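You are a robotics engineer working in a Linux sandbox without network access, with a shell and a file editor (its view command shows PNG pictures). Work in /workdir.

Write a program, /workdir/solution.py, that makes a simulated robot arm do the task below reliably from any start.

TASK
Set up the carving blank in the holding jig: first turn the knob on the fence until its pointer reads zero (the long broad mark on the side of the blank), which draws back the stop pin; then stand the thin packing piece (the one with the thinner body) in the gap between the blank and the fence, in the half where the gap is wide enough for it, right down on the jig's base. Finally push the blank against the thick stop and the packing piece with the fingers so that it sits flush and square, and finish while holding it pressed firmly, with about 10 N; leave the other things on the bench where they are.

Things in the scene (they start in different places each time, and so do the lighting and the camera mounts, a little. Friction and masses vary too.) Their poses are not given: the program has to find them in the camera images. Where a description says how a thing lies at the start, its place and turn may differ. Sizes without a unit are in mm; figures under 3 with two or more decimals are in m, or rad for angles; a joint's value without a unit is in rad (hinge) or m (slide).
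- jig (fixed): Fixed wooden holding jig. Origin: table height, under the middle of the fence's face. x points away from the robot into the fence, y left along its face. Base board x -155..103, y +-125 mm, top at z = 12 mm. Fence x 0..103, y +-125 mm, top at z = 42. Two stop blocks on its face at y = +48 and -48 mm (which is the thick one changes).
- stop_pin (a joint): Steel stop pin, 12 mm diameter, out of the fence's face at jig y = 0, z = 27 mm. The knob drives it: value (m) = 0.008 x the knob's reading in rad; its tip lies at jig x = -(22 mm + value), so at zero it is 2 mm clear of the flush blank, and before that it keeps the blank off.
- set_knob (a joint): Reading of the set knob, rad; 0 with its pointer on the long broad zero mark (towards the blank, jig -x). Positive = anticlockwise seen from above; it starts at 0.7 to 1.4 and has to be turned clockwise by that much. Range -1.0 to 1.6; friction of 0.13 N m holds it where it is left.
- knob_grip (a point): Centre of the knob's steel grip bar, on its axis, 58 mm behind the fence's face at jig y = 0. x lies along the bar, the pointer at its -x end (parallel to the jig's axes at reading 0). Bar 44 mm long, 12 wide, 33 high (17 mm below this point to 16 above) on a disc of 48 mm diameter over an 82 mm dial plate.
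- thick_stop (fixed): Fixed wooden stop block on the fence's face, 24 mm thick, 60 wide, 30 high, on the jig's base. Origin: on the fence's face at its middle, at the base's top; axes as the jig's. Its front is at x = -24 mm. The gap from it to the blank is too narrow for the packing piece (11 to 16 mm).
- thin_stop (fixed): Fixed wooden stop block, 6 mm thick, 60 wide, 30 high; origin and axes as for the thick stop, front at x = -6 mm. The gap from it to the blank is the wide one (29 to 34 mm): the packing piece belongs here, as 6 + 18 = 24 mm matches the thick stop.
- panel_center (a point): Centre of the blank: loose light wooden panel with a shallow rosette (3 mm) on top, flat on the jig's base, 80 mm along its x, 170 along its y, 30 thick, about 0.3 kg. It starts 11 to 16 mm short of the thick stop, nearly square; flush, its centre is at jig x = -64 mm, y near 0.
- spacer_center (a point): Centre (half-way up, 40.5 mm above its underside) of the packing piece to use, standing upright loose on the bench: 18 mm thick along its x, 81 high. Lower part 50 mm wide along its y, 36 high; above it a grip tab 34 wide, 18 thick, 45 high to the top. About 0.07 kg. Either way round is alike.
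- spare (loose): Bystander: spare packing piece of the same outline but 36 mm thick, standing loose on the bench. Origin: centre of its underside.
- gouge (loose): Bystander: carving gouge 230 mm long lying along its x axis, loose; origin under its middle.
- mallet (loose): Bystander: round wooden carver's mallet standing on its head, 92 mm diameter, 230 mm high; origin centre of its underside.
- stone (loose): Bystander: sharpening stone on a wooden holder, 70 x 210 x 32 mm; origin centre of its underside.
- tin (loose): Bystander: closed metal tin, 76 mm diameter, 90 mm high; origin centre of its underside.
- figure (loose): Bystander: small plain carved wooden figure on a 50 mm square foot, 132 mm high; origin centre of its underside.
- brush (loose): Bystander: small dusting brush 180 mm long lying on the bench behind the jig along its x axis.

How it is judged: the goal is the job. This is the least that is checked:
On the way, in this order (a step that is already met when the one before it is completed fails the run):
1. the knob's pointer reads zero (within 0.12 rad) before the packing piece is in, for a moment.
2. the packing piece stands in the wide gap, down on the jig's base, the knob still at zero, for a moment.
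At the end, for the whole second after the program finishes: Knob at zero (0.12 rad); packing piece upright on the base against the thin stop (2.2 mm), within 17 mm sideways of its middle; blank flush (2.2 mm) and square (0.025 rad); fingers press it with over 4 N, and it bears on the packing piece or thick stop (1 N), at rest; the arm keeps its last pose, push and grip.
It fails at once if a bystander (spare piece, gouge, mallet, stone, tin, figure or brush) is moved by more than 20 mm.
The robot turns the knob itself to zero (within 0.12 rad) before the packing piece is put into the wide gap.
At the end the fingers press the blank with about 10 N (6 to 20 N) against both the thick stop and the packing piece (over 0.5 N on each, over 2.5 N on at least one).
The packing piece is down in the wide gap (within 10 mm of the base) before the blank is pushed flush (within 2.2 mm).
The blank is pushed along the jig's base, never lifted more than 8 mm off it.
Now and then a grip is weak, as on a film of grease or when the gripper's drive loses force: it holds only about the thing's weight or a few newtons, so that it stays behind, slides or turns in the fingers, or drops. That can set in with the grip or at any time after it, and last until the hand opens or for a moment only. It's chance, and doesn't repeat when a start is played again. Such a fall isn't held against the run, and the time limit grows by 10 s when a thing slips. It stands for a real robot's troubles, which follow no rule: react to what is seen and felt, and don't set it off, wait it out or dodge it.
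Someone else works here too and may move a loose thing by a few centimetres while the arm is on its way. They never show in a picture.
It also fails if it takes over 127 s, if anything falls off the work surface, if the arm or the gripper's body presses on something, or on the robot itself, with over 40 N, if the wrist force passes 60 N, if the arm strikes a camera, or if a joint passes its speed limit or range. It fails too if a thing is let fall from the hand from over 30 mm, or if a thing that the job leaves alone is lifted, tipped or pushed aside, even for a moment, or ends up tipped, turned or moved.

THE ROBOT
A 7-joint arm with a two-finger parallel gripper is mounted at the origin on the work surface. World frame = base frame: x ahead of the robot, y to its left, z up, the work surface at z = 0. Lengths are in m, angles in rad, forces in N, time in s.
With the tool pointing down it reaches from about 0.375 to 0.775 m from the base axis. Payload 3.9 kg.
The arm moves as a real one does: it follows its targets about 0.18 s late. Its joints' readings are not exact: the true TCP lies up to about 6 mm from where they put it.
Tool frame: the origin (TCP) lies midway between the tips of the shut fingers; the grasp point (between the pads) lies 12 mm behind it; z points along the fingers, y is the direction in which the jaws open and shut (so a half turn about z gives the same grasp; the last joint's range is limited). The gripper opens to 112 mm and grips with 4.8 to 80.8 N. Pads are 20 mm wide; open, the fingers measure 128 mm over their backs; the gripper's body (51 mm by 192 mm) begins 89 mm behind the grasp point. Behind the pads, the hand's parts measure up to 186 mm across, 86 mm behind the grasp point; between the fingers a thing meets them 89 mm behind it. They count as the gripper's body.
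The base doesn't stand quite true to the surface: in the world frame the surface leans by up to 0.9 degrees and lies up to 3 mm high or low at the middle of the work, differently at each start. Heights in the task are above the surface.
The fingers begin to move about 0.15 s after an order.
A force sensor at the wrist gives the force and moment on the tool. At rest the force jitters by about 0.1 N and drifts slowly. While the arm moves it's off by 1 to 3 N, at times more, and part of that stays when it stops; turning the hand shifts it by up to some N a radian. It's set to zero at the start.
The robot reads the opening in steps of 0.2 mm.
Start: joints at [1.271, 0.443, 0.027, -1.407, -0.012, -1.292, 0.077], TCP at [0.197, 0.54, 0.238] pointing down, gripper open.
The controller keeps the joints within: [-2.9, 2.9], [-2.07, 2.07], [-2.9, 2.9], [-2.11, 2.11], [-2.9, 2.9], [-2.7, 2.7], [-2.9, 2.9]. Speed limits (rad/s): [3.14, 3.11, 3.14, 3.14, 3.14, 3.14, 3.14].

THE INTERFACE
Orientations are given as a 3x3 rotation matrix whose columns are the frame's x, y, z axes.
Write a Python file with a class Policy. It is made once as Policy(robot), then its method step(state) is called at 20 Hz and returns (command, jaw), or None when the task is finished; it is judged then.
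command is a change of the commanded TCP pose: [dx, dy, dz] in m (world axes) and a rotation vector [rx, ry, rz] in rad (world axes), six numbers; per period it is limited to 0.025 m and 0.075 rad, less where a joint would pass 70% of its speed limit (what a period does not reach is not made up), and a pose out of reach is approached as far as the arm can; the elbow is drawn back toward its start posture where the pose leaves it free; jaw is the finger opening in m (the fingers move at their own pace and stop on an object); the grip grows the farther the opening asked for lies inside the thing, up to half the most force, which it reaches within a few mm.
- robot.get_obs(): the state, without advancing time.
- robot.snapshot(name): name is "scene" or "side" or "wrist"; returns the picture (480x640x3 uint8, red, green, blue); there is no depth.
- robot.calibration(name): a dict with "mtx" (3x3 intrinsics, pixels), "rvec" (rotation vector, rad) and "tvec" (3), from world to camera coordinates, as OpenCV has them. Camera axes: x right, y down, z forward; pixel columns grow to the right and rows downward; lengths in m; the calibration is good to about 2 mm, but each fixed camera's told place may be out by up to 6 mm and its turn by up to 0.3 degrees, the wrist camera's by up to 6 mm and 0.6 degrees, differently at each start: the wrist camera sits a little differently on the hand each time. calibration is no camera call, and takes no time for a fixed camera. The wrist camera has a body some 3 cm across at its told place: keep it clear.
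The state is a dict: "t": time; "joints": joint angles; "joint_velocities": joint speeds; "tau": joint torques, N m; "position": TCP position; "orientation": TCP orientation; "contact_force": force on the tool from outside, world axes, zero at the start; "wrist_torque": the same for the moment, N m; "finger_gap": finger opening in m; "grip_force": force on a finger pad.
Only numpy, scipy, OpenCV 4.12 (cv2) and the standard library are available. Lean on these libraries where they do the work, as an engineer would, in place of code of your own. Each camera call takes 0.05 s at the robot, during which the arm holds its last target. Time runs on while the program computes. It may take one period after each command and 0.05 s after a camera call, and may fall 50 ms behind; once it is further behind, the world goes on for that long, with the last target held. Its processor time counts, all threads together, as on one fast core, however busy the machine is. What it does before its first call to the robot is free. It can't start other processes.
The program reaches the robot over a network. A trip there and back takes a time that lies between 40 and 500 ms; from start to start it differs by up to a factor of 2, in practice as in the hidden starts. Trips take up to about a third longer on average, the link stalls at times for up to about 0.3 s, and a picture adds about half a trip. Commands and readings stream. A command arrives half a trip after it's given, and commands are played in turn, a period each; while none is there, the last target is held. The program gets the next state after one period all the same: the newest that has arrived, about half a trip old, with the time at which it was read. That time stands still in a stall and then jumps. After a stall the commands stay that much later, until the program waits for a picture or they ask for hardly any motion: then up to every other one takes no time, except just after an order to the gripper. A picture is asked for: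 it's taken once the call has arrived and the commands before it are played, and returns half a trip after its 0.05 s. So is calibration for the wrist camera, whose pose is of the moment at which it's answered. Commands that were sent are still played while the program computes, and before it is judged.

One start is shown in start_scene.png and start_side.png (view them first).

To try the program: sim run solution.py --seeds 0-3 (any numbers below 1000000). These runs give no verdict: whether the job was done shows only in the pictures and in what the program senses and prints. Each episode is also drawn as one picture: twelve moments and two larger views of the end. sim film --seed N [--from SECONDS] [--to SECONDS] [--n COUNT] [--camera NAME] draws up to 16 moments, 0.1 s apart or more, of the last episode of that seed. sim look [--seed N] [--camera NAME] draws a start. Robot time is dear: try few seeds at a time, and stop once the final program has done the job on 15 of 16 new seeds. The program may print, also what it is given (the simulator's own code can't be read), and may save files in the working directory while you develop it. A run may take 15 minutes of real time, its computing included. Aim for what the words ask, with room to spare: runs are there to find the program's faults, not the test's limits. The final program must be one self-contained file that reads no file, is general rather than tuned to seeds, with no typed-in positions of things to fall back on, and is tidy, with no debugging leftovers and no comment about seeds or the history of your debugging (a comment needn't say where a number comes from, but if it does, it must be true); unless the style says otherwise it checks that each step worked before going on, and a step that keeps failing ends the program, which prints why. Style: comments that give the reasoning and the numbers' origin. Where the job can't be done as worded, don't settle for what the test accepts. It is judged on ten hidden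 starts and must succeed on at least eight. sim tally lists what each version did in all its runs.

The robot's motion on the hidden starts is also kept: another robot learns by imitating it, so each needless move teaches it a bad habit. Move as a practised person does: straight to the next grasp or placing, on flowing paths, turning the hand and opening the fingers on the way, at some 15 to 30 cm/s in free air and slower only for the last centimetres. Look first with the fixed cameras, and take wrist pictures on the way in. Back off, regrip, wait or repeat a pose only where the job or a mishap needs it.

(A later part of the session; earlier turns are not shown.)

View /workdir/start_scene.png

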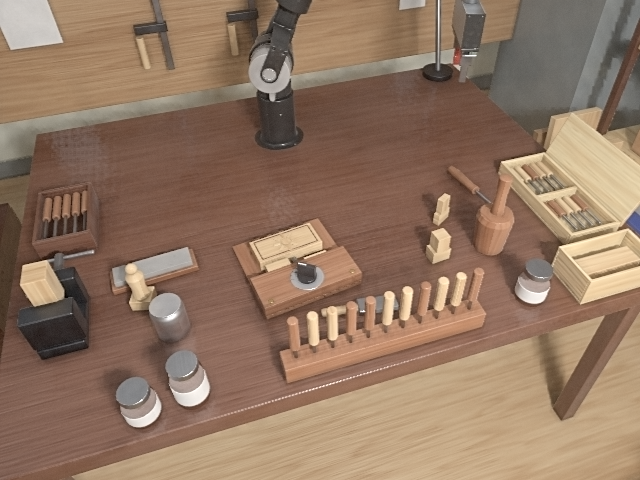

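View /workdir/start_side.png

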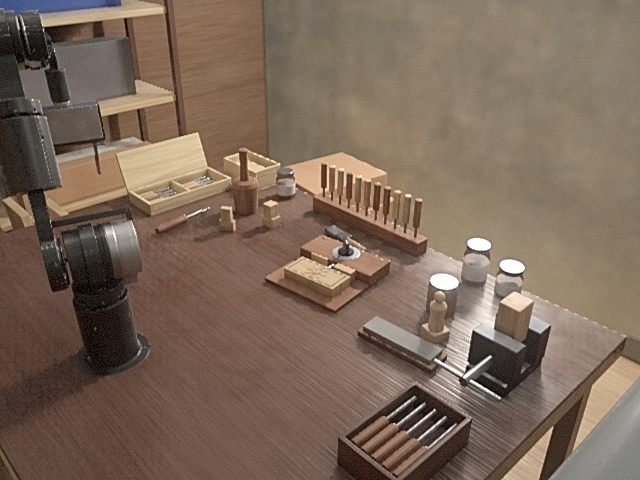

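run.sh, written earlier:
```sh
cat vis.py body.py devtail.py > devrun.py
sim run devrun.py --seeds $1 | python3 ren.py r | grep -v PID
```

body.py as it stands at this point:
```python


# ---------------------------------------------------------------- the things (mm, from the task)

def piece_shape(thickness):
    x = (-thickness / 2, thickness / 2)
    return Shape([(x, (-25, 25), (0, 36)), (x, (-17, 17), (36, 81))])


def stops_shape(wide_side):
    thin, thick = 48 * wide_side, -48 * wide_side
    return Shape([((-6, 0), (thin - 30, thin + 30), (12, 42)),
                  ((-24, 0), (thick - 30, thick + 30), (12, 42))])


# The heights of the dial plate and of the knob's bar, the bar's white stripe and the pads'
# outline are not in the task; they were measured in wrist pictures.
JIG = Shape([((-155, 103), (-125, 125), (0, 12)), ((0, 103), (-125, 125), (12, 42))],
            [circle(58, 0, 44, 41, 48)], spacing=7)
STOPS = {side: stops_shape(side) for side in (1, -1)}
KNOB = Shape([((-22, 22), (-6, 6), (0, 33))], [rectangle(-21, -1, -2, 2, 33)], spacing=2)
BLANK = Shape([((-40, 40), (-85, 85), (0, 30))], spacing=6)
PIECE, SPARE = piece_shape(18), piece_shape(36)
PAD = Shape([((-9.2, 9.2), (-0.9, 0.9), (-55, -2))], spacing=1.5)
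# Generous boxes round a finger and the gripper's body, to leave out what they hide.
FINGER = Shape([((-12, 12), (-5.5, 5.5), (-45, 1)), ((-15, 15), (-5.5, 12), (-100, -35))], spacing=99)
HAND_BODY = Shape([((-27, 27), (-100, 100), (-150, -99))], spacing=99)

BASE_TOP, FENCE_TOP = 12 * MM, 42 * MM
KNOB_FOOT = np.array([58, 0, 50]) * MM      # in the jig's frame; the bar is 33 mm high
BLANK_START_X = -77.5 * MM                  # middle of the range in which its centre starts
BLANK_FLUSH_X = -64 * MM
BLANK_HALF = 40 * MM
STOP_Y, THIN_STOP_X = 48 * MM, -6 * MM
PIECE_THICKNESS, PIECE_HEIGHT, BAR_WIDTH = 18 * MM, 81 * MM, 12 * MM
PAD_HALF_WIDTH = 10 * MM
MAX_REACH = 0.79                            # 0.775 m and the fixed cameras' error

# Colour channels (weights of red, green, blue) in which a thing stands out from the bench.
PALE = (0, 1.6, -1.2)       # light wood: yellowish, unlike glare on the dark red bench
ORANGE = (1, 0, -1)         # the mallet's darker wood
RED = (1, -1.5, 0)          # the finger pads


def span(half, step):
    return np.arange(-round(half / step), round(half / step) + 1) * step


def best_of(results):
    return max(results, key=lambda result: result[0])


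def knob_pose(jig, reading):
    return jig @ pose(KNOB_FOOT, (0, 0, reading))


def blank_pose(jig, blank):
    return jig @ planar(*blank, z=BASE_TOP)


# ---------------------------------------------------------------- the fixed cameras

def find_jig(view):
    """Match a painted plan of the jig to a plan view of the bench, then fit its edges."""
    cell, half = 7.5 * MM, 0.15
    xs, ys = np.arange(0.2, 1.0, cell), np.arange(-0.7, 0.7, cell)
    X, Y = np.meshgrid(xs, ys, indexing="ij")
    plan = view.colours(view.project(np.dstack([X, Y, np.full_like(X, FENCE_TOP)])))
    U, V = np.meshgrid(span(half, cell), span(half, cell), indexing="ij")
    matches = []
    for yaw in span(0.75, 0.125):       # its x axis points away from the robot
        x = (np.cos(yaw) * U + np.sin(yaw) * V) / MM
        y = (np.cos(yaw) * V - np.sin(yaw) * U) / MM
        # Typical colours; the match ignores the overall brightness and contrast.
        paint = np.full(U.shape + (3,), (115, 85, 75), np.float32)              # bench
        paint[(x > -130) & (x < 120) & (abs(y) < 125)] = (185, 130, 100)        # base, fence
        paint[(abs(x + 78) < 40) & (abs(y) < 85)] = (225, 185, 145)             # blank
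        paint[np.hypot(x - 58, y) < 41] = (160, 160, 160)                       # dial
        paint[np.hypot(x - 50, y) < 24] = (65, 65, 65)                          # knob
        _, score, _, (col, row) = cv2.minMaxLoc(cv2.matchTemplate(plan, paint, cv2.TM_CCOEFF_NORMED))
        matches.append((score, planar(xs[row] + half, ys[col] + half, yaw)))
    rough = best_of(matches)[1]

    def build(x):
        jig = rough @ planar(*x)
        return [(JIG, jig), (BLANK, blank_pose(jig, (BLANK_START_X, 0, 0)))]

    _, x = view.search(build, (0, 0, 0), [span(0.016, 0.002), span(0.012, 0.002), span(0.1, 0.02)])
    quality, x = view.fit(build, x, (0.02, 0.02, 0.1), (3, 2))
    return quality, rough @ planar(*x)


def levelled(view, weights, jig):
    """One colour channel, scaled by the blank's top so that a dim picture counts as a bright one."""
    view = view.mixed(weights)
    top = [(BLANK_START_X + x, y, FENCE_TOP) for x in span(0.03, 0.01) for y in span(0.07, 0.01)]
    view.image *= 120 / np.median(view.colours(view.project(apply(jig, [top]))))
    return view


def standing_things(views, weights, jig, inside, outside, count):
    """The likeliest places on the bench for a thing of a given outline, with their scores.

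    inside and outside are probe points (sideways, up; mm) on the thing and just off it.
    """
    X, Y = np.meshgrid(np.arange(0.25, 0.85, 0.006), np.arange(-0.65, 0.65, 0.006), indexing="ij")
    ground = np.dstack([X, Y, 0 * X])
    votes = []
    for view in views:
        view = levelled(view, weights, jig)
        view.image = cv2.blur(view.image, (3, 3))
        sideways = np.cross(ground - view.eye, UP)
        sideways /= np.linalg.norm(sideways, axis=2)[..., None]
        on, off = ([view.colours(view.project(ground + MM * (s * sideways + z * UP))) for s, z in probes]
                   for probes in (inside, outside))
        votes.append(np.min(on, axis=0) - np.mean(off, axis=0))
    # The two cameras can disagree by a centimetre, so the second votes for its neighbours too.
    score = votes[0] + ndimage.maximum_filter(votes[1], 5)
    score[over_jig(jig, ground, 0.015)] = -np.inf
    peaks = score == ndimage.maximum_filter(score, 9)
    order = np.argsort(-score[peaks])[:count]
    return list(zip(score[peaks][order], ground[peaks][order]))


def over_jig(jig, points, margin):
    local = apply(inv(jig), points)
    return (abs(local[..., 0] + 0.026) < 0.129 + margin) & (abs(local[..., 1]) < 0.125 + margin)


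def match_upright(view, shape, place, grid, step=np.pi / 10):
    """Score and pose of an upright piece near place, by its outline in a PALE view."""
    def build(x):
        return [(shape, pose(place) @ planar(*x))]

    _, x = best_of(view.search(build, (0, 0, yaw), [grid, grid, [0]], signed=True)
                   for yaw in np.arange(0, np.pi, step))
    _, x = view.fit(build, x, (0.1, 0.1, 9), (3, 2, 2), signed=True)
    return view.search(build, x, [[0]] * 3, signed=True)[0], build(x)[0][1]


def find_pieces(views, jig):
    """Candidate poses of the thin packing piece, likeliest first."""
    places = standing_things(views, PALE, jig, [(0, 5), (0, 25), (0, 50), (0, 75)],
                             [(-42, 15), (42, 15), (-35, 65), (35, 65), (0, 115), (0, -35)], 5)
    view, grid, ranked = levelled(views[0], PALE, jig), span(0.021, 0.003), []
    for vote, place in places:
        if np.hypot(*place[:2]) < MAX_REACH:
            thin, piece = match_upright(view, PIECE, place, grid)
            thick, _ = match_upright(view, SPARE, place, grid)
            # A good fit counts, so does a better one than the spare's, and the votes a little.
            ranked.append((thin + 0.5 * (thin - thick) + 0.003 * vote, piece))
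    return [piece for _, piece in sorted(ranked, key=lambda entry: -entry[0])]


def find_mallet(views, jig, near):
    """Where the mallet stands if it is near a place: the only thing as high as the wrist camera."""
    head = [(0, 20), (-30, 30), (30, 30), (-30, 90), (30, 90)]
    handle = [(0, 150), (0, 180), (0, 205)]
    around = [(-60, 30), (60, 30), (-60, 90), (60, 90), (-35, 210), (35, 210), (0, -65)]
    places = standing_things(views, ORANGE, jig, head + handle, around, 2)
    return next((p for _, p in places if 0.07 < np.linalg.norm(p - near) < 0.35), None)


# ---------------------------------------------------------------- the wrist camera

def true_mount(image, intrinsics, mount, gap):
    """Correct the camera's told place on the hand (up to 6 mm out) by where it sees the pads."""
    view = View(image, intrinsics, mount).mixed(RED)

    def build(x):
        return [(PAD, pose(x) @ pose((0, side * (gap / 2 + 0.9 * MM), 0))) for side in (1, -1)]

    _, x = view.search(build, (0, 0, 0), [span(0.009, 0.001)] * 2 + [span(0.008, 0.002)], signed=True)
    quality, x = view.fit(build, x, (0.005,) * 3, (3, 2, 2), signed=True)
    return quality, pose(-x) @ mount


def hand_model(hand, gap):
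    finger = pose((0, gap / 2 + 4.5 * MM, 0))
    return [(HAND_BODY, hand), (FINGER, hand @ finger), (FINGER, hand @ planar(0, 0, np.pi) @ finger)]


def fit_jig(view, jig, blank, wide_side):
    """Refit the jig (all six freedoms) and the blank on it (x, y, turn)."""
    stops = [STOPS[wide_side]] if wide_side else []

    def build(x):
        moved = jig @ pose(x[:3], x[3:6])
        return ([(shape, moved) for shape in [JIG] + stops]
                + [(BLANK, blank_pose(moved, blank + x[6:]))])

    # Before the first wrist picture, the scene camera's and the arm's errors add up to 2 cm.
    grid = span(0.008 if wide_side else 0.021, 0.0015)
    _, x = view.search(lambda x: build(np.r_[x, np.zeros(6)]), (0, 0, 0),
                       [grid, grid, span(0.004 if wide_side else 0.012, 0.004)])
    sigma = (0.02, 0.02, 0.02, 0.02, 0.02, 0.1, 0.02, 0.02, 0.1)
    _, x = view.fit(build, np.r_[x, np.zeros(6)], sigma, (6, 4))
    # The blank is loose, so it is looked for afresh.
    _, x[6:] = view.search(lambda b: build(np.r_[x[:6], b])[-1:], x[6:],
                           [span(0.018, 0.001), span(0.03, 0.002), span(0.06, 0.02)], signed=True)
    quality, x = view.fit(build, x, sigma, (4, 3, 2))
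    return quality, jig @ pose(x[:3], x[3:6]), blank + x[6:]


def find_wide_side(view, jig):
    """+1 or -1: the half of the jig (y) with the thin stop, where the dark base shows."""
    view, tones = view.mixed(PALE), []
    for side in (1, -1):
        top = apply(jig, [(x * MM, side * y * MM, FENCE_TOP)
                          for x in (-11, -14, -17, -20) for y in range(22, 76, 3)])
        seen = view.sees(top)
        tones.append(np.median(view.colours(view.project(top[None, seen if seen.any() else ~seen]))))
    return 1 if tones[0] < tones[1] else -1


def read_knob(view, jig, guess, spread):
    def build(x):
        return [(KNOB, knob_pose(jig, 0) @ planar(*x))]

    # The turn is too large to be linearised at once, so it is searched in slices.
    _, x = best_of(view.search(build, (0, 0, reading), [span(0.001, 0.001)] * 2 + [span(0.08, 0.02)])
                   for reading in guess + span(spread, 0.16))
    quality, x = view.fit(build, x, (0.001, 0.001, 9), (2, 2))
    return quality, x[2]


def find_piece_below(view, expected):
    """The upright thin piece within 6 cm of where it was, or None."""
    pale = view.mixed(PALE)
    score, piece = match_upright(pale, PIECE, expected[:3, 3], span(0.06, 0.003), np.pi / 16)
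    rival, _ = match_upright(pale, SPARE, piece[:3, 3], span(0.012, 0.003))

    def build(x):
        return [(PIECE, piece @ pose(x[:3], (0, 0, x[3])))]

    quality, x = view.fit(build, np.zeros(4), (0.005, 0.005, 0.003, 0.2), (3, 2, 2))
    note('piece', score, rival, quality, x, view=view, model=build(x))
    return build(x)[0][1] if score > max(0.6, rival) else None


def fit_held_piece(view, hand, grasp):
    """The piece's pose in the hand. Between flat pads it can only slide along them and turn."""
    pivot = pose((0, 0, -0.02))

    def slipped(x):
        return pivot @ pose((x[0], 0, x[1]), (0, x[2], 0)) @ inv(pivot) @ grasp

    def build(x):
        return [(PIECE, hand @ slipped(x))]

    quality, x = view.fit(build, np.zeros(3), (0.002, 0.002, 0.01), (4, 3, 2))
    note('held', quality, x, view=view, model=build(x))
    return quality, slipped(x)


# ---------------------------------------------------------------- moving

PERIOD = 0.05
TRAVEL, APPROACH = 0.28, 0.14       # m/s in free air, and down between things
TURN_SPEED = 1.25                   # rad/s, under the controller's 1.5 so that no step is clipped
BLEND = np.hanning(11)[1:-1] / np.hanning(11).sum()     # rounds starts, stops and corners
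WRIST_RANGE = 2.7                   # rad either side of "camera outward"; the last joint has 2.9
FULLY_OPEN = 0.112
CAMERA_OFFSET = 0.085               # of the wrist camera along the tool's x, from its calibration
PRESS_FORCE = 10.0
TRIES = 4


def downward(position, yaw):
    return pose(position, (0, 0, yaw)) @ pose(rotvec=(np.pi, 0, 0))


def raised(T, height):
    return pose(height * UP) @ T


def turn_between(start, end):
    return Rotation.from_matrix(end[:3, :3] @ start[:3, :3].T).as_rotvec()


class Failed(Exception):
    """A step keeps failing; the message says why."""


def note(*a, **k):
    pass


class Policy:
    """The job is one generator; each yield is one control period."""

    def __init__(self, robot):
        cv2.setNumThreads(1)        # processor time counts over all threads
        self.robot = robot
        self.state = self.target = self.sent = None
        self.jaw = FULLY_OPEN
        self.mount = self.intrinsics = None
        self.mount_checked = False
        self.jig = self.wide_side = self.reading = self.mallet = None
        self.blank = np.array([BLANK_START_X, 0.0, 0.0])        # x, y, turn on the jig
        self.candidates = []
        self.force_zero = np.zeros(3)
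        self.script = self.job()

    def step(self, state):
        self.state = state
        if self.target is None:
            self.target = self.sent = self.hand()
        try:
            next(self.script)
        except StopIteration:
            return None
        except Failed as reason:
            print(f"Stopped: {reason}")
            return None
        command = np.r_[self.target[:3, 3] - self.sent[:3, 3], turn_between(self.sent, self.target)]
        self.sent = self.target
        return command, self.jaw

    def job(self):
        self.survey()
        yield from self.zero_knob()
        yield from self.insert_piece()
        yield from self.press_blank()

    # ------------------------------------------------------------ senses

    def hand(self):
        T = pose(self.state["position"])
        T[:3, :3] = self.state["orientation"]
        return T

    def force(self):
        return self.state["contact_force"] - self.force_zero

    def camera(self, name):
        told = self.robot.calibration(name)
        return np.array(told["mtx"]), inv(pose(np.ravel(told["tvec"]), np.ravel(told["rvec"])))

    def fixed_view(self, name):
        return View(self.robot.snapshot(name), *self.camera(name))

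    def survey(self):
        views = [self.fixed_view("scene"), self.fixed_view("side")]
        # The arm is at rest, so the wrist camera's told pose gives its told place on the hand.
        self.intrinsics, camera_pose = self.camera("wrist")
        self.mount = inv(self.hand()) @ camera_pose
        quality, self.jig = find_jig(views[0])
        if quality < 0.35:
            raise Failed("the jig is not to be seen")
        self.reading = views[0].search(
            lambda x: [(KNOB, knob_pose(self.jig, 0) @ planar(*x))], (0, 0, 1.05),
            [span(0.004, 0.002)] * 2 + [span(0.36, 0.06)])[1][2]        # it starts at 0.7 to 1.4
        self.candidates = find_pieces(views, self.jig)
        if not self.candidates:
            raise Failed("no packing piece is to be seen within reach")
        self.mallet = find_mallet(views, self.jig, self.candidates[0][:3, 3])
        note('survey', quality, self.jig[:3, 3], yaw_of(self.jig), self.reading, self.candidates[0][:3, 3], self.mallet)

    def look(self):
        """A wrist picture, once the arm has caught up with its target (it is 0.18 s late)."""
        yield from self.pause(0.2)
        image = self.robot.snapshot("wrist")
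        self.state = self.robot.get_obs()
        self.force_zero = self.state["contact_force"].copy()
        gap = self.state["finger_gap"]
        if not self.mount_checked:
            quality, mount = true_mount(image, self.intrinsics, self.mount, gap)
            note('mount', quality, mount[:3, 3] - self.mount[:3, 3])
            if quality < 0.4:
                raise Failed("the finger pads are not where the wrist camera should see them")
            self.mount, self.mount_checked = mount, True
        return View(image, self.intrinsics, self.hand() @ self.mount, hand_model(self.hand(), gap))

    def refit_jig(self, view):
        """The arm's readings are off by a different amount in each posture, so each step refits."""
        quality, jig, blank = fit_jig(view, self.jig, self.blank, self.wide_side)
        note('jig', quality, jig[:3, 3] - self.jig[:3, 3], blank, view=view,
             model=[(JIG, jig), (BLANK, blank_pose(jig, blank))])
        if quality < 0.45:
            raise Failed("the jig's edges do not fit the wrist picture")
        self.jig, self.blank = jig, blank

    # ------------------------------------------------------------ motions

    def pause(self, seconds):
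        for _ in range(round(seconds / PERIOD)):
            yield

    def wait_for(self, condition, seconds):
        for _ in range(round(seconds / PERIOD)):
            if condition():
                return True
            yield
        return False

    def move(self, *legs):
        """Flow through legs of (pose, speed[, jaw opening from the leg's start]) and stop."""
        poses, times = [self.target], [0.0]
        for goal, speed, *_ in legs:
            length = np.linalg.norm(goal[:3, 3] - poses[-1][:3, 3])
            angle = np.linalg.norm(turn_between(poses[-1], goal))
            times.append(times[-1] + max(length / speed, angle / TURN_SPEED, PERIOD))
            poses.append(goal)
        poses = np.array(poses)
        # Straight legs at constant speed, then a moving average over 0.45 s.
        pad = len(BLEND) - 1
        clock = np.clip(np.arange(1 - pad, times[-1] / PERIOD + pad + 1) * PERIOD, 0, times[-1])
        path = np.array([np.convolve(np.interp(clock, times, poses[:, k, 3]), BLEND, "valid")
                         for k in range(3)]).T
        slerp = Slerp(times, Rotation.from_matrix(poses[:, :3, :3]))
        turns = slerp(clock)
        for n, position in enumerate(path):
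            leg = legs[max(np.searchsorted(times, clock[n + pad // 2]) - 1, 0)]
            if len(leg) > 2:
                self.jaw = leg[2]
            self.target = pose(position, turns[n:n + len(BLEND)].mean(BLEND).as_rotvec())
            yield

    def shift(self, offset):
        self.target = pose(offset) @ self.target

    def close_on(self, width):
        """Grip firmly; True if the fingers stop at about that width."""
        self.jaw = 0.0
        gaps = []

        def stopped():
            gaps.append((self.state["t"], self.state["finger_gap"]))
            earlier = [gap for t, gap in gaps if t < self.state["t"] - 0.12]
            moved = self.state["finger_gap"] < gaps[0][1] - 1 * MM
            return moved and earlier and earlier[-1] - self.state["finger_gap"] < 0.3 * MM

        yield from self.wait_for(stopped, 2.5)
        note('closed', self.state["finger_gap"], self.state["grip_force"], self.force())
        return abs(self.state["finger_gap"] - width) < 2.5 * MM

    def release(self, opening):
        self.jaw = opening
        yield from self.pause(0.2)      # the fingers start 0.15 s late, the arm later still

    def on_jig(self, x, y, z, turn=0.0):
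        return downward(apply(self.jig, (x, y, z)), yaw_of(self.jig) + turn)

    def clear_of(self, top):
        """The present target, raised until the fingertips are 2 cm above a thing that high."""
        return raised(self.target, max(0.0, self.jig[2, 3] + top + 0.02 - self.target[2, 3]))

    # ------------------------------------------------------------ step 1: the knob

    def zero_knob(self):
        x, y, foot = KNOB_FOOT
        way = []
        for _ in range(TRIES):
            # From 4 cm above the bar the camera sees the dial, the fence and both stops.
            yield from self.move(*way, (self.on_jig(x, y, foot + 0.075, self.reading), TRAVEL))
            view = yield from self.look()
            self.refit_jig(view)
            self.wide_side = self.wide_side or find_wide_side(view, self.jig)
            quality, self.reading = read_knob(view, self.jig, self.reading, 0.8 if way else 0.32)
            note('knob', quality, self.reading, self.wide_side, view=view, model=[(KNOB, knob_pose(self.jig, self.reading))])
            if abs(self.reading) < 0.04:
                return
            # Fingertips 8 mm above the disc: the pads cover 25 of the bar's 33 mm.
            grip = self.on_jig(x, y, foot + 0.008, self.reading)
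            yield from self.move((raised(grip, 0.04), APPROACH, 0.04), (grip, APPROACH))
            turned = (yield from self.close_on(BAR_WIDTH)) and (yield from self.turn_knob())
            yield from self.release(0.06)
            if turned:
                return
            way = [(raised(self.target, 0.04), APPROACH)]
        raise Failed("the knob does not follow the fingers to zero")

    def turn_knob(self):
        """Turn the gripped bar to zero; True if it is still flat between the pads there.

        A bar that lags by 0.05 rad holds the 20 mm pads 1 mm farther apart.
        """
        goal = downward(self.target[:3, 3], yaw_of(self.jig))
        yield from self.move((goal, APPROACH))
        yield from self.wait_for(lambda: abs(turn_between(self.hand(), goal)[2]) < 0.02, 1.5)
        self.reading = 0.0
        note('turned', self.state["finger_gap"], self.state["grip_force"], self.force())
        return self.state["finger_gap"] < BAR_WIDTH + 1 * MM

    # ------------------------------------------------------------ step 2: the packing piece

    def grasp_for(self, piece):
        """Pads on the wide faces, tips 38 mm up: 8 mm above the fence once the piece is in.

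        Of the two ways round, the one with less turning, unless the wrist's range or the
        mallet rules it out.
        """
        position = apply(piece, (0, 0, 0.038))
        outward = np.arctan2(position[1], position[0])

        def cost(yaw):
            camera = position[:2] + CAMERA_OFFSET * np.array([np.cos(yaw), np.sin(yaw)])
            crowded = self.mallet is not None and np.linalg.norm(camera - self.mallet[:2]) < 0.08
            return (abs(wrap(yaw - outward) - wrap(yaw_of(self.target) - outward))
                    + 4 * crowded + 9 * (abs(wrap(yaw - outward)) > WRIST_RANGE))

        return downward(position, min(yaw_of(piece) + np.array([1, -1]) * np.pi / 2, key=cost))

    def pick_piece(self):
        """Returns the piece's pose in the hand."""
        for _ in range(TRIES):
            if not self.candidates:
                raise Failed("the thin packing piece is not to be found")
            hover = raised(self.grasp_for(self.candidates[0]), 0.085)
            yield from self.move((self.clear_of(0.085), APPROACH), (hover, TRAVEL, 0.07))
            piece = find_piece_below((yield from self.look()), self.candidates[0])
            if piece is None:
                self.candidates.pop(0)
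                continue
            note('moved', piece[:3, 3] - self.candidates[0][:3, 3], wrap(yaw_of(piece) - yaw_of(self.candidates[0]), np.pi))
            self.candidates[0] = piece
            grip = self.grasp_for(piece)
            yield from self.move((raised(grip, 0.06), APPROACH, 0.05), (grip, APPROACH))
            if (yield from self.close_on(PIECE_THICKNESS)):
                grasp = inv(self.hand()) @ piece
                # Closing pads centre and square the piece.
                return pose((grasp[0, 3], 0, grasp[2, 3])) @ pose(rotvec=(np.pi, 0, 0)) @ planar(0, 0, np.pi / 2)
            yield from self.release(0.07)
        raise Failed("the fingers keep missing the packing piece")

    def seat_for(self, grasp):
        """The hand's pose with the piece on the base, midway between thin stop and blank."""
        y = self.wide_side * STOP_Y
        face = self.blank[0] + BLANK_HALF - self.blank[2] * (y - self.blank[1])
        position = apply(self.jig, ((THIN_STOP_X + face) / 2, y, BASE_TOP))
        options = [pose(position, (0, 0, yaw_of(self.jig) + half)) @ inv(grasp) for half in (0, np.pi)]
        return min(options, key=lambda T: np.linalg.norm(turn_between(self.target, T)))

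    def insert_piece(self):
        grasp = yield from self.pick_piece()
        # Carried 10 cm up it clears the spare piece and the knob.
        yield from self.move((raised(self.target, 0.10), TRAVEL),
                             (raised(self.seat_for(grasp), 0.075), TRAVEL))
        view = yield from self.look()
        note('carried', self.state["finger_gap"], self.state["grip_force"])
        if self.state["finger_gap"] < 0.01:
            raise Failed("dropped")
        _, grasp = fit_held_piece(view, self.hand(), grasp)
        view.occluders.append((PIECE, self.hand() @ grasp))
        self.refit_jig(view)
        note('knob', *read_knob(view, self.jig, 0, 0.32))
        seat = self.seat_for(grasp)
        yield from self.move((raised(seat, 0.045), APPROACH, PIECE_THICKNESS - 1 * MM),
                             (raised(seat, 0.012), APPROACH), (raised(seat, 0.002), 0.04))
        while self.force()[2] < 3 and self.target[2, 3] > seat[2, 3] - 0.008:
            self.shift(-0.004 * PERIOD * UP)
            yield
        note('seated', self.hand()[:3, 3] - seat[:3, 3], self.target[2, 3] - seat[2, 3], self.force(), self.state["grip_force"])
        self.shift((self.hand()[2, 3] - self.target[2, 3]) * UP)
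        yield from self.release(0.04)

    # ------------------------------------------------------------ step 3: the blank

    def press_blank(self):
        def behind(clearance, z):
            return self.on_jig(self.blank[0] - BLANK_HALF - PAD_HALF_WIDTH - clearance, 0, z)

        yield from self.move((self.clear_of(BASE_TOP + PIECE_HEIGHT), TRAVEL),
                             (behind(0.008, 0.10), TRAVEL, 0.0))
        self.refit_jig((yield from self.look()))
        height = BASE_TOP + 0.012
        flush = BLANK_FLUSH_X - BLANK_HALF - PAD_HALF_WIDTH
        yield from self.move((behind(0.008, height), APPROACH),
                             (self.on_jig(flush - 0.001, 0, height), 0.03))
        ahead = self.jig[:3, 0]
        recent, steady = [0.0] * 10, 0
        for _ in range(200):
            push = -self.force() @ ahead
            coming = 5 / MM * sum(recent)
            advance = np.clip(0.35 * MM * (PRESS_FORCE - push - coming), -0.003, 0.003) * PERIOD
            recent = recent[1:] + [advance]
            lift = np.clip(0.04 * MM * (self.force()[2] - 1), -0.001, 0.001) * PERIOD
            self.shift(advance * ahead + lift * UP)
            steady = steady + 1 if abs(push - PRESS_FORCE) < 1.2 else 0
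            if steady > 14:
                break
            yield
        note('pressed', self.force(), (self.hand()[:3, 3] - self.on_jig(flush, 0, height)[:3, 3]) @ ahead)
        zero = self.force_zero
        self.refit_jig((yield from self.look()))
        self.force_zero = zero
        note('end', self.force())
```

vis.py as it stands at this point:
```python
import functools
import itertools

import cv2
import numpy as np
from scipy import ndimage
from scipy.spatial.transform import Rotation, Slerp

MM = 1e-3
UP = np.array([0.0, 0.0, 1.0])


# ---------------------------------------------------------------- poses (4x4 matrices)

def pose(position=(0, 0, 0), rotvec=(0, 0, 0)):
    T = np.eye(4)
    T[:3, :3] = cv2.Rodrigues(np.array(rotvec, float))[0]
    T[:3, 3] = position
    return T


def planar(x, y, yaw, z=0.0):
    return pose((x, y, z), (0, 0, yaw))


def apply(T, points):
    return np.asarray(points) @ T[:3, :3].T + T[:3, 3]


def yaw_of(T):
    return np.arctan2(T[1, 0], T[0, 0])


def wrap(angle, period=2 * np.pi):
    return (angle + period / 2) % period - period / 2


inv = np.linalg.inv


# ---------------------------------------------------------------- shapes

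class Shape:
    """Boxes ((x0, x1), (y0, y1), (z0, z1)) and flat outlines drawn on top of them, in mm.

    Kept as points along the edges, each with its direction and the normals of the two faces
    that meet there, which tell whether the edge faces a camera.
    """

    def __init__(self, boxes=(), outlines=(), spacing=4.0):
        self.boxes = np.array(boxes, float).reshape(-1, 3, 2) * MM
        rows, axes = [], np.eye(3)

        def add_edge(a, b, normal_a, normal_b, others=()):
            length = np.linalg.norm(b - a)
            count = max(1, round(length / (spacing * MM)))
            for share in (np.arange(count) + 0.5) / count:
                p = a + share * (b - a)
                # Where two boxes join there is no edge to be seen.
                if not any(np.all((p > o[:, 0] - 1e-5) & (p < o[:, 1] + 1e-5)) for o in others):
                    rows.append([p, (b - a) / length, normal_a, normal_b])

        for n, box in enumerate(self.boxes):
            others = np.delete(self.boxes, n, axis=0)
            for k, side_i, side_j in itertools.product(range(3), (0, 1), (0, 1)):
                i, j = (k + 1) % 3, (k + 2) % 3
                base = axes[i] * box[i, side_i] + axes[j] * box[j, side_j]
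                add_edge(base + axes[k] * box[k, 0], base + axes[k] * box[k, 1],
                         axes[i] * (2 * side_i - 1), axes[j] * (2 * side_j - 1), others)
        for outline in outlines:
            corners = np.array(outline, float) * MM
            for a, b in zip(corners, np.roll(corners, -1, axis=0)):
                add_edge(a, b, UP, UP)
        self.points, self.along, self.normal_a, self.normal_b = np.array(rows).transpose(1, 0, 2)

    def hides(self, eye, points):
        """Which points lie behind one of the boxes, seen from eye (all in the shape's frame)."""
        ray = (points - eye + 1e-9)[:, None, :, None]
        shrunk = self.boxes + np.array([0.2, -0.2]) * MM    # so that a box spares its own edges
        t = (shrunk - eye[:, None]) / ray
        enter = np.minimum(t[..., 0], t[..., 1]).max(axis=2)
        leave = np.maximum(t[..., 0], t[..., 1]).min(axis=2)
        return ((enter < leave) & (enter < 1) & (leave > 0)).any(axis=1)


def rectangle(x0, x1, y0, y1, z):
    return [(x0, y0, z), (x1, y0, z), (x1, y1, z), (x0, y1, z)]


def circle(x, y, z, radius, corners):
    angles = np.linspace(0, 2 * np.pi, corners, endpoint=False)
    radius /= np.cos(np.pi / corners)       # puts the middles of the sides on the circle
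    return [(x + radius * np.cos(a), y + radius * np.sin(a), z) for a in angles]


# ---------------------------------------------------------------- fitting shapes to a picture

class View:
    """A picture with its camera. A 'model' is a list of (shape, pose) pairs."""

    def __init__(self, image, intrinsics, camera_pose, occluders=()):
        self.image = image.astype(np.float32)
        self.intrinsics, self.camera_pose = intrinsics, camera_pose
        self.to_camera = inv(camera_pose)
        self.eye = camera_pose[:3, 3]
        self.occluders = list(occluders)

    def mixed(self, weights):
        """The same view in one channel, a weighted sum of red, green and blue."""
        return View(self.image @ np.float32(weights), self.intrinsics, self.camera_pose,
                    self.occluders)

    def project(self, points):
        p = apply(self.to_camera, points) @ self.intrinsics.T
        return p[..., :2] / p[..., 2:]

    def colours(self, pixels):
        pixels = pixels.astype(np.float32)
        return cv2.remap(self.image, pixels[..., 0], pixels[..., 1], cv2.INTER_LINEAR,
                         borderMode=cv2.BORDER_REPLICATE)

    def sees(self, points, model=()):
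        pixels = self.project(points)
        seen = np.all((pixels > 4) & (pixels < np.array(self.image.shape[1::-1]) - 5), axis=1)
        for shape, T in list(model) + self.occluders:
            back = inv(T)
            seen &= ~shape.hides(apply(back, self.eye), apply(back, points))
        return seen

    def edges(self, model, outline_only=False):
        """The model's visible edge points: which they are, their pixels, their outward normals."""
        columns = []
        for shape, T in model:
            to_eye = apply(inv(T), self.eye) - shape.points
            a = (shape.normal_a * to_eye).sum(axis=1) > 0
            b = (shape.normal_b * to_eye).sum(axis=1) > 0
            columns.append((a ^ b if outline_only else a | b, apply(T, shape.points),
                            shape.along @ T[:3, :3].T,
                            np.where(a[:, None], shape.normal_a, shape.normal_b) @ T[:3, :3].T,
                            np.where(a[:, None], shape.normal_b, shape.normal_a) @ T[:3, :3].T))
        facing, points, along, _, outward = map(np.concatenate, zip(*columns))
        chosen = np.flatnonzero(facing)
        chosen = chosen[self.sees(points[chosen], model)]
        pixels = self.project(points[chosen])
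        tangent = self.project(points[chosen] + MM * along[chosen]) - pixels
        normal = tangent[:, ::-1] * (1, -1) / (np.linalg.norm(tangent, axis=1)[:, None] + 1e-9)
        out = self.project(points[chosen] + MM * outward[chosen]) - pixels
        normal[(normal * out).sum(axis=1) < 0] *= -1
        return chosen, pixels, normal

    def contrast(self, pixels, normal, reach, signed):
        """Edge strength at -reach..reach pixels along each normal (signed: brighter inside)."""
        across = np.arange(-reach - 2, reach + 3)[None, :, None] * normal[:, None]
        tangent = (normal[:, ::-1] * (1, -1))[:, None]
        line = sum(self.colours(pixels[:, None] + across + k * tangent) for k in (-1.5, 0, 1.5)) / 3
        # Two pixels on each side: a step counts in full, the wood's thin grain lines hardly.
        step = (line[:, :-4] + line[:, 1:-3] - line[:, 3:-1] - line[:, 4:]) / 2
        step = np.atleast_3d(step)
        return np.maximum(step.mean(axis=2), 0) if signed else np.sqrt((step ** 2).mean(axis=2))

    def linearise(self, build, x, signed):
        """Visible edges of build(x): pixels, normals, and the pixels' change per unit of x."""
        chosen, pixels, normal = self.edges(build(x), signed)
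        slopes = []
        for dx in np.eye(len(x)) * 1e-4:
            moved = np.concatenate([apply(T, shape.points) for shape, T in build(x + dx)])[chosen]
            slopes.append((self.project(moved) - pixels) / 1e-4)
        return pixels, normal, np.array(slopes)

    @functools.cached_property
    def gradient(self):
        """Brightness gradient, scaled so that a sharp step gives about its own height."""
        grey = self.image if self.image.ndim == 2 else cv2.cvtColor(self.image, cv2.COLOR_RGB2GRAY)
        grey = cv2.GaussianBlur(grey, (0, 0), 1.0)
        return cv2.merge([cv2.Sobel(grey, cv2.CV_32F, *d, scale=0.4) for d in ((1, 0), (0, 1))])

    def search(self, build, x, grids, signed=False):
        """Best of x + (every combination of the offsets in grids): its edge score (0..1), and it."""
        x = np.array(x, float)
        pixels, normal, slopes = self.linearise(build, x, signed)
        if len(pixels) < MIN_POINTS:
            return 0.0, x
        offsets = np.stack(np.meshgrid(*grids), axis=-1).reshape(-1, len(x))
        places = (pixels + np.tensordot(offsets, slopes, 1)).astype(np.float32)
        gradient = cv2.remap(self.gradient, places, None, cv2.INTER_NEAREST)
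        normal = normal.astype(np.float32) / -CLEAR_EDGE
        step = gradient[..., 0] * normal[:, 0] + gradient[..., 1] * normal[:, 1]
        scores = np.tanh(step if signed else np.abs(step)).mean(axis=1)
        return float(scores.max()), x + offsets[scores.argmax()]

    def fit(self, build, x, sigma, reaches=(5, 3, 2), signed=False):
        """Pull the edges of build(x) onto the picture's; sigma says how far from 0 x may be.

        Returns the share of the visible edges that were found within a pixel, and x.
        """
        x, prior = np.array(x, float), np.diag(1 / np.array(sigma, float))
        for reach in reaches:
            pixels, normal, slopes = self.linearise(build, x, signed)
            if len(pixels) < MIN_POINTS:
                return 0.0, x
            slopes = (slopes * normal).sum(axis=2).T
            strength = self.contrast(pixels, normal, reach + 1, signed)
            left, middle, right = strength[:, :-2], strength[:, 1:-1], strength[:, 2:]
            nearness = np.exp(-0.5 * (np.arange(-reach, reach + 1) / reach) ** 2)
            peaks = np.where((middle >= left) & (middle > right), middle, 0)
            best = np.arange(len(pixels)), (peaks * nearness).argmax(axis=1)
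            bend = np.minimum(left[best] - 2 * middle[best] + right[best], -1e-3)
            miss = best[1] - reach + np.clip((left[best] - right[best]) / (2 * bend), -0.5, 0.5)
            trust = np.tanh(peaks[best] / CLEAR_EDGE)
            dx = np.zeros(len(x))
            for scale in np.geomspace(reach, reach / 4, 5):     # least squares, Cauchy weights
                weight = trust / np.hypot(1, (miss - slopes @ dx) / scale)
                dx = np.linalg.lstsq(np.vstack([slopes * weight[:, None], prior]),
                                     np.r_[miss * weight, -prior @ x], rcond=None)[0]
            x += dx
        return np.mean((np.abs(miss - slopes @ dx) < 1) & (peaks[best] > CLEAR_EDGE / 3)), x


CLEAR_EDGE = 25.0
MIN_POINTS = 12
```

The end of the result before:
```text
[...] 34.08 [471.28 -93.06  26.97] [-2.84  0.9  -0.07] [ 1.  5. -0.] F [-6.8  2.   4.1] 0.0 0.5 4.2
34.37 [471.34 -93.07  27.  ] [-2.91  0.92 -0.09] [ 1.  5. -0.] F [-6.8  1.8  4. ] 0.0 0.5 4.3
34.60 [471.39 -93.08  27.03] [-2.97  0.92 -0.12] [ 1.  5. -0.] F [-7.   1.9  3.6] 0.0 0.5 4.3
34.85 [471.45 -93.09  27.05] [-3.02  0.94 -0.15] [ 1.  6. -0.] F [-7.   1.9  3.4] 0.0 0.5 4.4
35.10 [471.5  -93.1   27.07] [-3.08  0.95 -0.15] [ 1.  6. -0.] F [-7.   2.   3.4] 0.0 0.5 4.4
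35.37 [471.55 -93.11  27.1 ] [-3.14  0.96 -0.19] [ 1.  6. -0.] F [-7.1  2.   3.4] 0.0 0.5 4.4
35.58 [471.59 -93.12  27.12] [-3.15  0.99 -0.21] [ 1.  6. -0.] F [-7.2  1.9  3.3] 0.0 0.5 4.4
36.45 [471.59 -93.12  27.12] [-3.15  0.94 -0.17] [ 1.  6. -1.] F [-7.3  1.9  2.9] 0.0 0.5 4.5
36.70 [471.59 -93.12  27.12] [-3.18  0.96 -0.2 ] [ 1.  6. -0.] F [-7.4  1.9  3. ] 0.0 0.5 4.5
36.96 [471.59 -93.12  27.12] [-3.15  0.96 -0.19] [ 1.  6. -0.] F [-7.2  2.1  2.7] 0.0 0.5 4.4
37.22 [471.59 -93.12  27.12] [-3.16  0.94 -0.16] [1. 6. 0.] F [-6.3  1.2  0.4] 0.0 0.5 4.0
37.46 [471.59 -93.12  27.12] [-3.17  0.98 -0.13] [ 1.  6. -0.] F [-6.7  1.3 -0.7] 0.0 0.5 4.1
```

```bash
cd /workdir; python3 - <<'E'
s=open('body.py').read()
def rep(a,b):
    global s
    assert a in s,a
    s=s.replace(a,b)
def between(a,b,new):
    global s
    i=s.index(a);j=s.index(b,i) if b else len(s);s=s[:i]+new+s[j:]
rep("((-15, 15), (-5.5, 12), (-100, -35))], spacing=99)","((-15, 15), (-5.5, 12), (-100, -35)),\n                ((-22, 22), (-5.5, 45), (-110, -96))], spacing=99)")
rep("((-27, 27), (-100, 100), (-150, -99))","((-18, 18), (-100, 100), (-150, -99))")
rep("""    grid = span(0.008 if wide_side else 0.021, 0.0015)
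""","""    grid = span(0.009, 0.0015) if wide_side else span(0.03, 0.002)
""")
rep("span(0.004 if wide_side else 0.012, 0.004)","span(0.005 if wide_side else 0.01, 0.005)")
rep("add up to 2 cm","add up to 2 cm or so")
between("    def close_on(","    def release(",'''    def close_on(self, width, squeeze):
        """Ask for an opening that much inside the thing; True if the pads then bear on it."""
        self.jaw = width - squeeze
        gripped = yield from self.wait_for(lambda: self.holds(width), 1.8)
        note('closed', self.state["finger_gap"], self.state["grip_force"], self.force())
        return gripped

    def holds(self, width):
        return self.state["grip_force"] > 3 and abs(self.state["finger_gap"] - width) < 1 * MM

''')
rep("self.close_on(BAR_WIDTH)","self.close_on(BAR_WIDTH, LIGHT)")
rep("self.close_on(PIECE_THICKNESS)","self.close_on(PIECE_THICKNESS, FIRM)")
rep("PRESS_FORCE = 10.0","FIRM, LIGHT = 8 * MM, 0.45 * MM\nPRESS_FORCE = 10.0")
rep("PIECE_THICKNESS - 1 * MM)","PIECE_THICKNESS - LIGHT)")
rep("(raised(seat, 0.002), 0.04)","(raised(seat, 0.001), 0.04)")
rep("APPROACH, 0.04), (grip","APPROACH, 0.034), (grip")
rep("        self.jig, self.blank = jig, blank\n","""        if not self.wide_side:      # the pieces share most of the scene camera's error
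            self.candidates = [pose(jig[:3, 3] - self.jig[:3, 3]) @ T for T in self.candidates]
        self.jig, self.blank = jig, blank
""")
rep("""self.state["finger_gap"] < 0.01:
            raise""","""self.state["finger_gap"] < 0.016:
            self.fixed_view('scene');self.fixed_view('side')
            raise""")
between("        yield from self.move((behind(0.008, height)",None,'''        yield from self.move((behind(0.008, height), APPROACH),
                             (self.on_jig(flush - 0.001, 0, height), 0.035),
                             (self.on_jig(flush + 0.003, 0, height), 0.01))
        yield from self.settle_force(0.5, 0.2)
        note('pressed', self.force(), (self.hand()[:3, 3] - self.on_jig(flush, 0, height)[:3, 3]) @ self.jig[:3, 0])
        zero = self.force_zero
        self.refit_jig((yield from self.look()))
        self.force_zero = zero
        yield from self.settle_force(0, 0.2)
        note('end', self.force())

    def settle_force(self, wait, hold):
        ahead = self.jig[:3, 0]
        recent, steady = deque([0.003 * wait / 6] * 12, maxlen=12), 0
        for _ in range(200):
            push = -self.force() @ ahead
            steady = steady + PERIOD if abs(push - PRESS_FORCE) < 1.5 else 0
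            if steady > hold:
                return True
            coming = 3.5 / MM * sum(recent)
            recent.append(np.clip(0.8 * MM * (PRESS_FORCE + 0.5 - push - coming), -0.004, 0.004) * PERIOD)
            lift = np.clip(0.03 * MM * (self.force()[2] - 3), -0.001, 0.001) * PERIOD
            self.shift(recent[-1] * ahead + lift * UP)
            yield
''')
open('body.py','w').write(s)
E
sed -i 's/^import itertools/import itertools\nfrom collections import deque/' vis.py; bash run.sh 1-6
```

```text
seed 1: ran (28.47 s, 0.81 s of it while the program computed)
  peaks (forces smoothed over 0.04 s; joint_speed as a share of its limit): {'wrist_N': 31.49, 'joint_speed': 0.36}
  printed:
    0.0 survey 0.7582 [ 0.6025 -0.0663  0.    ] 0.1827 1.05 [0.4998 0.3091 0.    ] [0.634 0.442 0.   ]
    5.5 mount 0.7344 [0.0012 0.0056 0.0014]
    5.5 jig 0.8669 [-0.0017  0.0016  0.0005] [-0.0915 -0.002  -0.0096]
    5.5 knob 0.8013 1.0167 -1.
    7.3 closed 0.0122 3.3472 [-6.3256  1.6436  5.7067]
    8.9 turned 0.0119 16.9086 [-4.6141  8.1663 10.8566]
    12.1 piece 0.7413 0.4092 0.9079 [ 0.     -0.0006  0.0016  0.0001]
    12.1 moved [0.0017 0.001  0.0016] 0.0313
    13.9 closed 0.0179 40.4482 [-0.2566  0.0066  3.0515]
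    17.0 carried 0.0179 22.7674
    17.0 held 0.6774 [0.0003 0.0006 0.0028]
    17.0 jig 0.8539 [ 0.0004 -0.0023  0.0004] [-0.0773 -0.002  -0.0073]
    17.0 knob 0.641 0.0199
    19.2 seated [ 0.0002  0.     -0.0002] -0.003 [0.0149 0.1177 4.6408] 16.0813
    22.0 jig 0.7974 [-0.0014  0.0038  0.0008] [-0.0773 -0.0019 -0.0102]
    24.6 pressed [-10.9098  -0.2753   9.8456] 0.0007
    25.4 jig 0.6617 [-0.0003 -0.0011 -0.0005] [-0.0638 -0.0028  0.0007]
    25.5 end [-8.6954 -1.8296  9.5595]
    25.5 after [-8.6954 -1.8296  9.5595] [-6.8197 -2.8843  4.8498]
seed 2: ran (31.62 s, 1.16 s of it while the program computed)
  peaks (forces smoothed over 0.04 s; joint_speed as a share of its limit): {'wrist_N': 35.5, 'joint_speed': 0.37}; upsets: ['spacer was moved 19 mm at 11.8 s']
  printed:
    0.0 survey 0.7436 [ 0.604  -0.1302  0.    ] -0.1588 1.41 [0.5904 0.3132 0.    ] [0.712 0.37  0.   ]
    5.8 mount 0.8854 [0.0033 0.0007 0.0005]
    5.8 jig 0.8875 [ 0.0036 -0.003  -0.0026] [-0.0785 -0.001  -0.0006]
    5.8 knob 0.8269 1.1445 -1.
    7.7 closed 0.0122 5.8993 [-4.4198  4.3997  8.0529]
    9.5 turned 0.0119 18.5085 [ 3.8797 -0.5612 -1.2314]
    12.9 piece 0.607 0.4042 0.5364 [-0.0001  0.0002 -0.0014 -0.0109]
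    12.9 moved [ 0.0184 -0.0216 -0.0014] 0.0645
    14.9 closed 0.0186 53.1065 [ 4.0057 -2.9142 32.1658]
    18.0 carried 0.0186 38.6982
    18.0 held 0.2571 [-0.0002 -0.0003  0.0002]
    18.0 jig 0.9519 [-0.0003 -0.0035  0.0006] [-0.0781 -0.0008 -0.0034]
    18.0 knob 0.6218 0.0056
    21.6 seated [ 0.0002  0.0004 -0.0054] -0.0082 [-0.0165  0.0749 -0.1634] 38.6981
    24.5 jig 0.8429 [-0.0023  0.0039  0.0006] [-0.0783 -0.0007 -0.0049]
    27.1 pressed [-11.2601   2.906   10.8063] 0.0001
    27.9 jig 0.664 [-0.0005 -0.0009 -0.0003] [-0.0643 -0.0016 -0.003 ]
    28.7 end [-9.9294  1.9476  7.8952]
    28.7 after [-9.9294  1.9476  7.8952] [-8.5271  1.4432  5.796 ]
seed 3: ran (28.77 s, 1.14 s of it while the program computed)
  peaks (forces smoothed over 0.04 s; joint_speed as a share of its limit): {'wrist_N': 36.02, 'joint_speed': 0.37}; upsets: ['spacer was moved 25 mm at 3.0 s']
  printed:
    0.0 survey 0.6923 [ 0.6372 -0.0783  0.    ] 0.0324 1.23 [0.4882 0.2502 0.    ] [0.676 0.388 0.   ]
    5.7 mount 0.9167 [-0.0018  0.0014  0.0034]
    5.7 jig 0.9032 [ 0.0009  0.0036 -0.0017] [-0.0781 -0.0007  0.0096]
    5.7 knob 0.9576 1.3639 -1.
    7.5 closed 0.0122 7.4355 [-9.3477  1.591  10.4866]
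    9.5 turned 0.0119 17.0695 [-5.6019  7.441  15.3979]
    12.6 piece 0.9701 0.4865 0.7273 [-0.0005 -0.001   0.0035 -0.0216]
    12.6 moved [-0.0176  0.0251  0.0035] -0.0097
    14.6 closed 0.0179 40.1807 [0.2823 0.0113 2.4303]
    17.8 carried 0.0179 40.1696
    17.8 held 0.4706 [0.001  0.0015 0.0034]
    17.8 jig 0.893 [ 0.0002 -0.0023 -0.0006] [-0.0775 -0.0008  0.0127]
    17.8 knob 0.7051 0.0137
    19.4 seated [0.0001 0.     0.0039] -0.0002 [-1.9544  2.5874 15.1567] 17.6638
    22.2 jig 0.8311 [-0.0013  0.0042  0.0005] [-0.0774 -0.0009  0.0112]
    24.9 pressed [-11.3552   1.3146  12.6096] 0.0006
    25.6 jig 0.7465 [ 0.0002 -0.0018  0.0007] [-0.064  -0.002   0.0002]
    25.9 end [-9.284   0.1232 11.4891]
    25.9 after [-9.284   0.1232 11.4891] [-7.8327 -0.4869  7.1234]
seed 4: ran (29.24 s, 0.81 s of it while the program computed)
  peaks (forces smoothed over 0.04 s; joint_speed as a share of its limit): {'wrist_N': 37.92, 'joint_speed': 0.39}
  printed:
    0.0 survey 0.6846 [ 0.6168 -0.0852  0.    ] -0.1647 0.93 [0.5278 0.3672 0.    ] [0.694 0.4   0.   ]
    5.5 mount 0.9219 [-0.0025  0.0012 -0.0035]
    5.5 jig 0.8601 [0.0155 0.0003 0.0039] [-0.0778 -0.0009  0.0344]
    5.5 knob 0.7308 0.9668 1.
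    7.4 closed 0.0122 10.8716 [-4.6947  2.4576  8.4674]
    9.0 turned 0.0119 16.9887 [-1.6617  8.5068  8.2105]
    12.4 piece 0.9658 0.4799 0.9182 [ 0.0002 -0.0001  0.0001  0.0044]
    12.4 moved [-0.0022  0.0027  0.0001] -0.0087
    14.3 closed 0.0179 3.0608 [0.5648 0.2211 0.2292]
    17.4 carried 0.0179 40.37
    17.4 held 0.3284 [ 0.0017 -0.0019  0.0029]
    17.4 jig 0.8771 [ 0.0014  0.0026 -0.0008] [-0.0776 -0.0008  0.0244]
    17.4 knob 0.6346 0.0008
    19.0 seated [0.0003 0.0003 0.0032] -0.0004 [-1.2077  1.0277  9.4701] 16.1549
    21.8 jig 0.8059 [-0.003  -0.0014  0.0014] [-0.0774 -0.0008  0.0247]
    25.4 pressed [-8.34    3.1132  6.1627] 0.0014
    26.1 jig 0.6958 [ 0.0008 -0.0001 -0.0001] [-0.0639 -0.0016  0.0002]
    26.4 end [-8.9372  3.3371  6.3954]
    26.4 after [-8.9372  3.3371  6.3954] [-9.008   3.4498  6.6572]
seed 5: ran (29.23 s, 0.58 s of it while the program computed)
  peaks (forces smoothed over 0.04 s; joint_speed as a share of its limit): {'wrist_N': 34.81, 'joint_speed': 0.38}
  printed:
    0.0 survey 0.7473 [ 0.6036 -0.0017  0.    ] -0.0828 1.23 [0.4602 0.326  0.    ] [0.718 0.424 0.   ]
    5.6 mount 0.9271 [-0.0056  0.0002 -0.002 ]
    5.6 jig 0.9403 [ 0.0071  0.0065 -0.0001] [-0.0783 -0.0007  0.0201]
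    5.6 knob 0.7885 1.2973 -1.
    7.5 closed 0.0122 4.7309 [-9.3868  2.2305  8.4598]
    9.5 turned 0.0119 19.2183 [-3.7631  6.9783 12.8033]
    12.8 piece 0.9091 0.4702 0.7909 [ 0.0005 -0.0022  0.0051  0.0126]
    12.8 moved [ 0.0015 -0.0051  0.0051] 0.0204
    14.7 closed 0.0179 40.3895 [0.6204 0.9998 2.4707]
    17.7 carried 0.0179 40.3849
    17.7 held 0.7206 [ 0.0021 -0.0009  0.0107]
    17.7 jig 0.8942 [ 0.0002 -0.0027  0.0001] [-0.078  -0.0007  0.0216]
    17.7 knob 0.6538 0.0038
    19.6 seated [0.0003 0.0001 0.0021] -0.0014 [-0.575   0.1016  4.5062] 16.0498
    22.5 jig 0.7826 [-0.002   0.004   0.0015] [-0.0783 -0.0006  0.0183]
    25.1 pressed [-10.6895   1.366   10.0017] 0.0002
    26.1 jig 0.7241 [-0.0007 -0.0024 -0.0004] [-0.0638 -0.0018  0.0027]
    26.3 end [-10.9259   1.229   10.7998]
    26.3 after [-10.9259   1.229   10.7998] [-8.0066  0.8506  5.435 ]
seed 6: ran (34.63 s, 0.83 s of it while the program computed)
  peaks (forces smoothed over 0.04 s; joint_speed as a share of its limit): {'wrist_N': 56.39, 'joint_speed': 0.47}
  printed:
    0.0 survey 0.6703 [ 0.5701 -0.105   0.    ] -0.0438 1.23 [0.3859 0.281  0.    ] [0.676 0.4   0.   ]
    6.8 mount 0.9219 [-0.0011 -0.0003  0.0052]
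    6.8 jig 0.9259 [0.005  0.0017 0.0023] [-0.0773 -0.0059  0.0151]
    6.8 knob 0.7244 1.2513 -1.
    8.8 closed 0.0119 9.9849 [-5.803   2.2449 10.72  ]
    10.9 turned 0.0119 16.93 [-1.3388  7.1095 11.3736]
    14.6 piece 0.911 0.4654 0.8727 [-0.0002  0.0003 -0.0013 -0.0154]
    14.6 moved [-0.0021  0.0036 -0.0013] -0.0651
    16.7 closed 0.0179 40.3989 [-0.9844  0.5752  8.8574]
    20.1 carried 0.0179 40.4001
    20.1 held 0.5294 [ 0.0018 -0.0014  0.0025]
    20.1 jig 0.8646 [0.0011 0.0021 0.0005] [-0.0769 -0.0056  0.0128]
    20.1 knob 0.7051 0.0224
    23.2 seated [ 0.0002  0.0003 -0.0024] -0.0062 [-0.3605  0.4294  3.7243] 16.3868
    26.4 jig 0.7957 [-0.0025  0.0008  0.0025] [-0.0833 -0.0044 -0.0303]
    30.2 pressed [-8.8838  0.7978  7.2082] 0.0013
    31.3 jig 0.6407 [ 0.0006 -0.0021 -0.0016] [-0.0641 -0.0038  0.0027]
    31.5 end [-9.7558  0.665   7.5772]
    31.5 after [-9.7558  0.665   7.5772] [-9.9859  0.6291  7.2415]
seed 1 drawn, picture: /workdir/pics/film_27_1.png
seed 2 drawn, picture: /workdir/pics/film_27_2.png
seed 3 drawn, picture: /workdir/pics/film_27_3.png
seed 4 drawn, picture: /workdir/pics/film_27_4.png
seed 5 drawn, picture: /workdir/pics/film_27_5.png
seed 6 drawn, picture: /workdir/pics/film_27_6.png
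6 run
```

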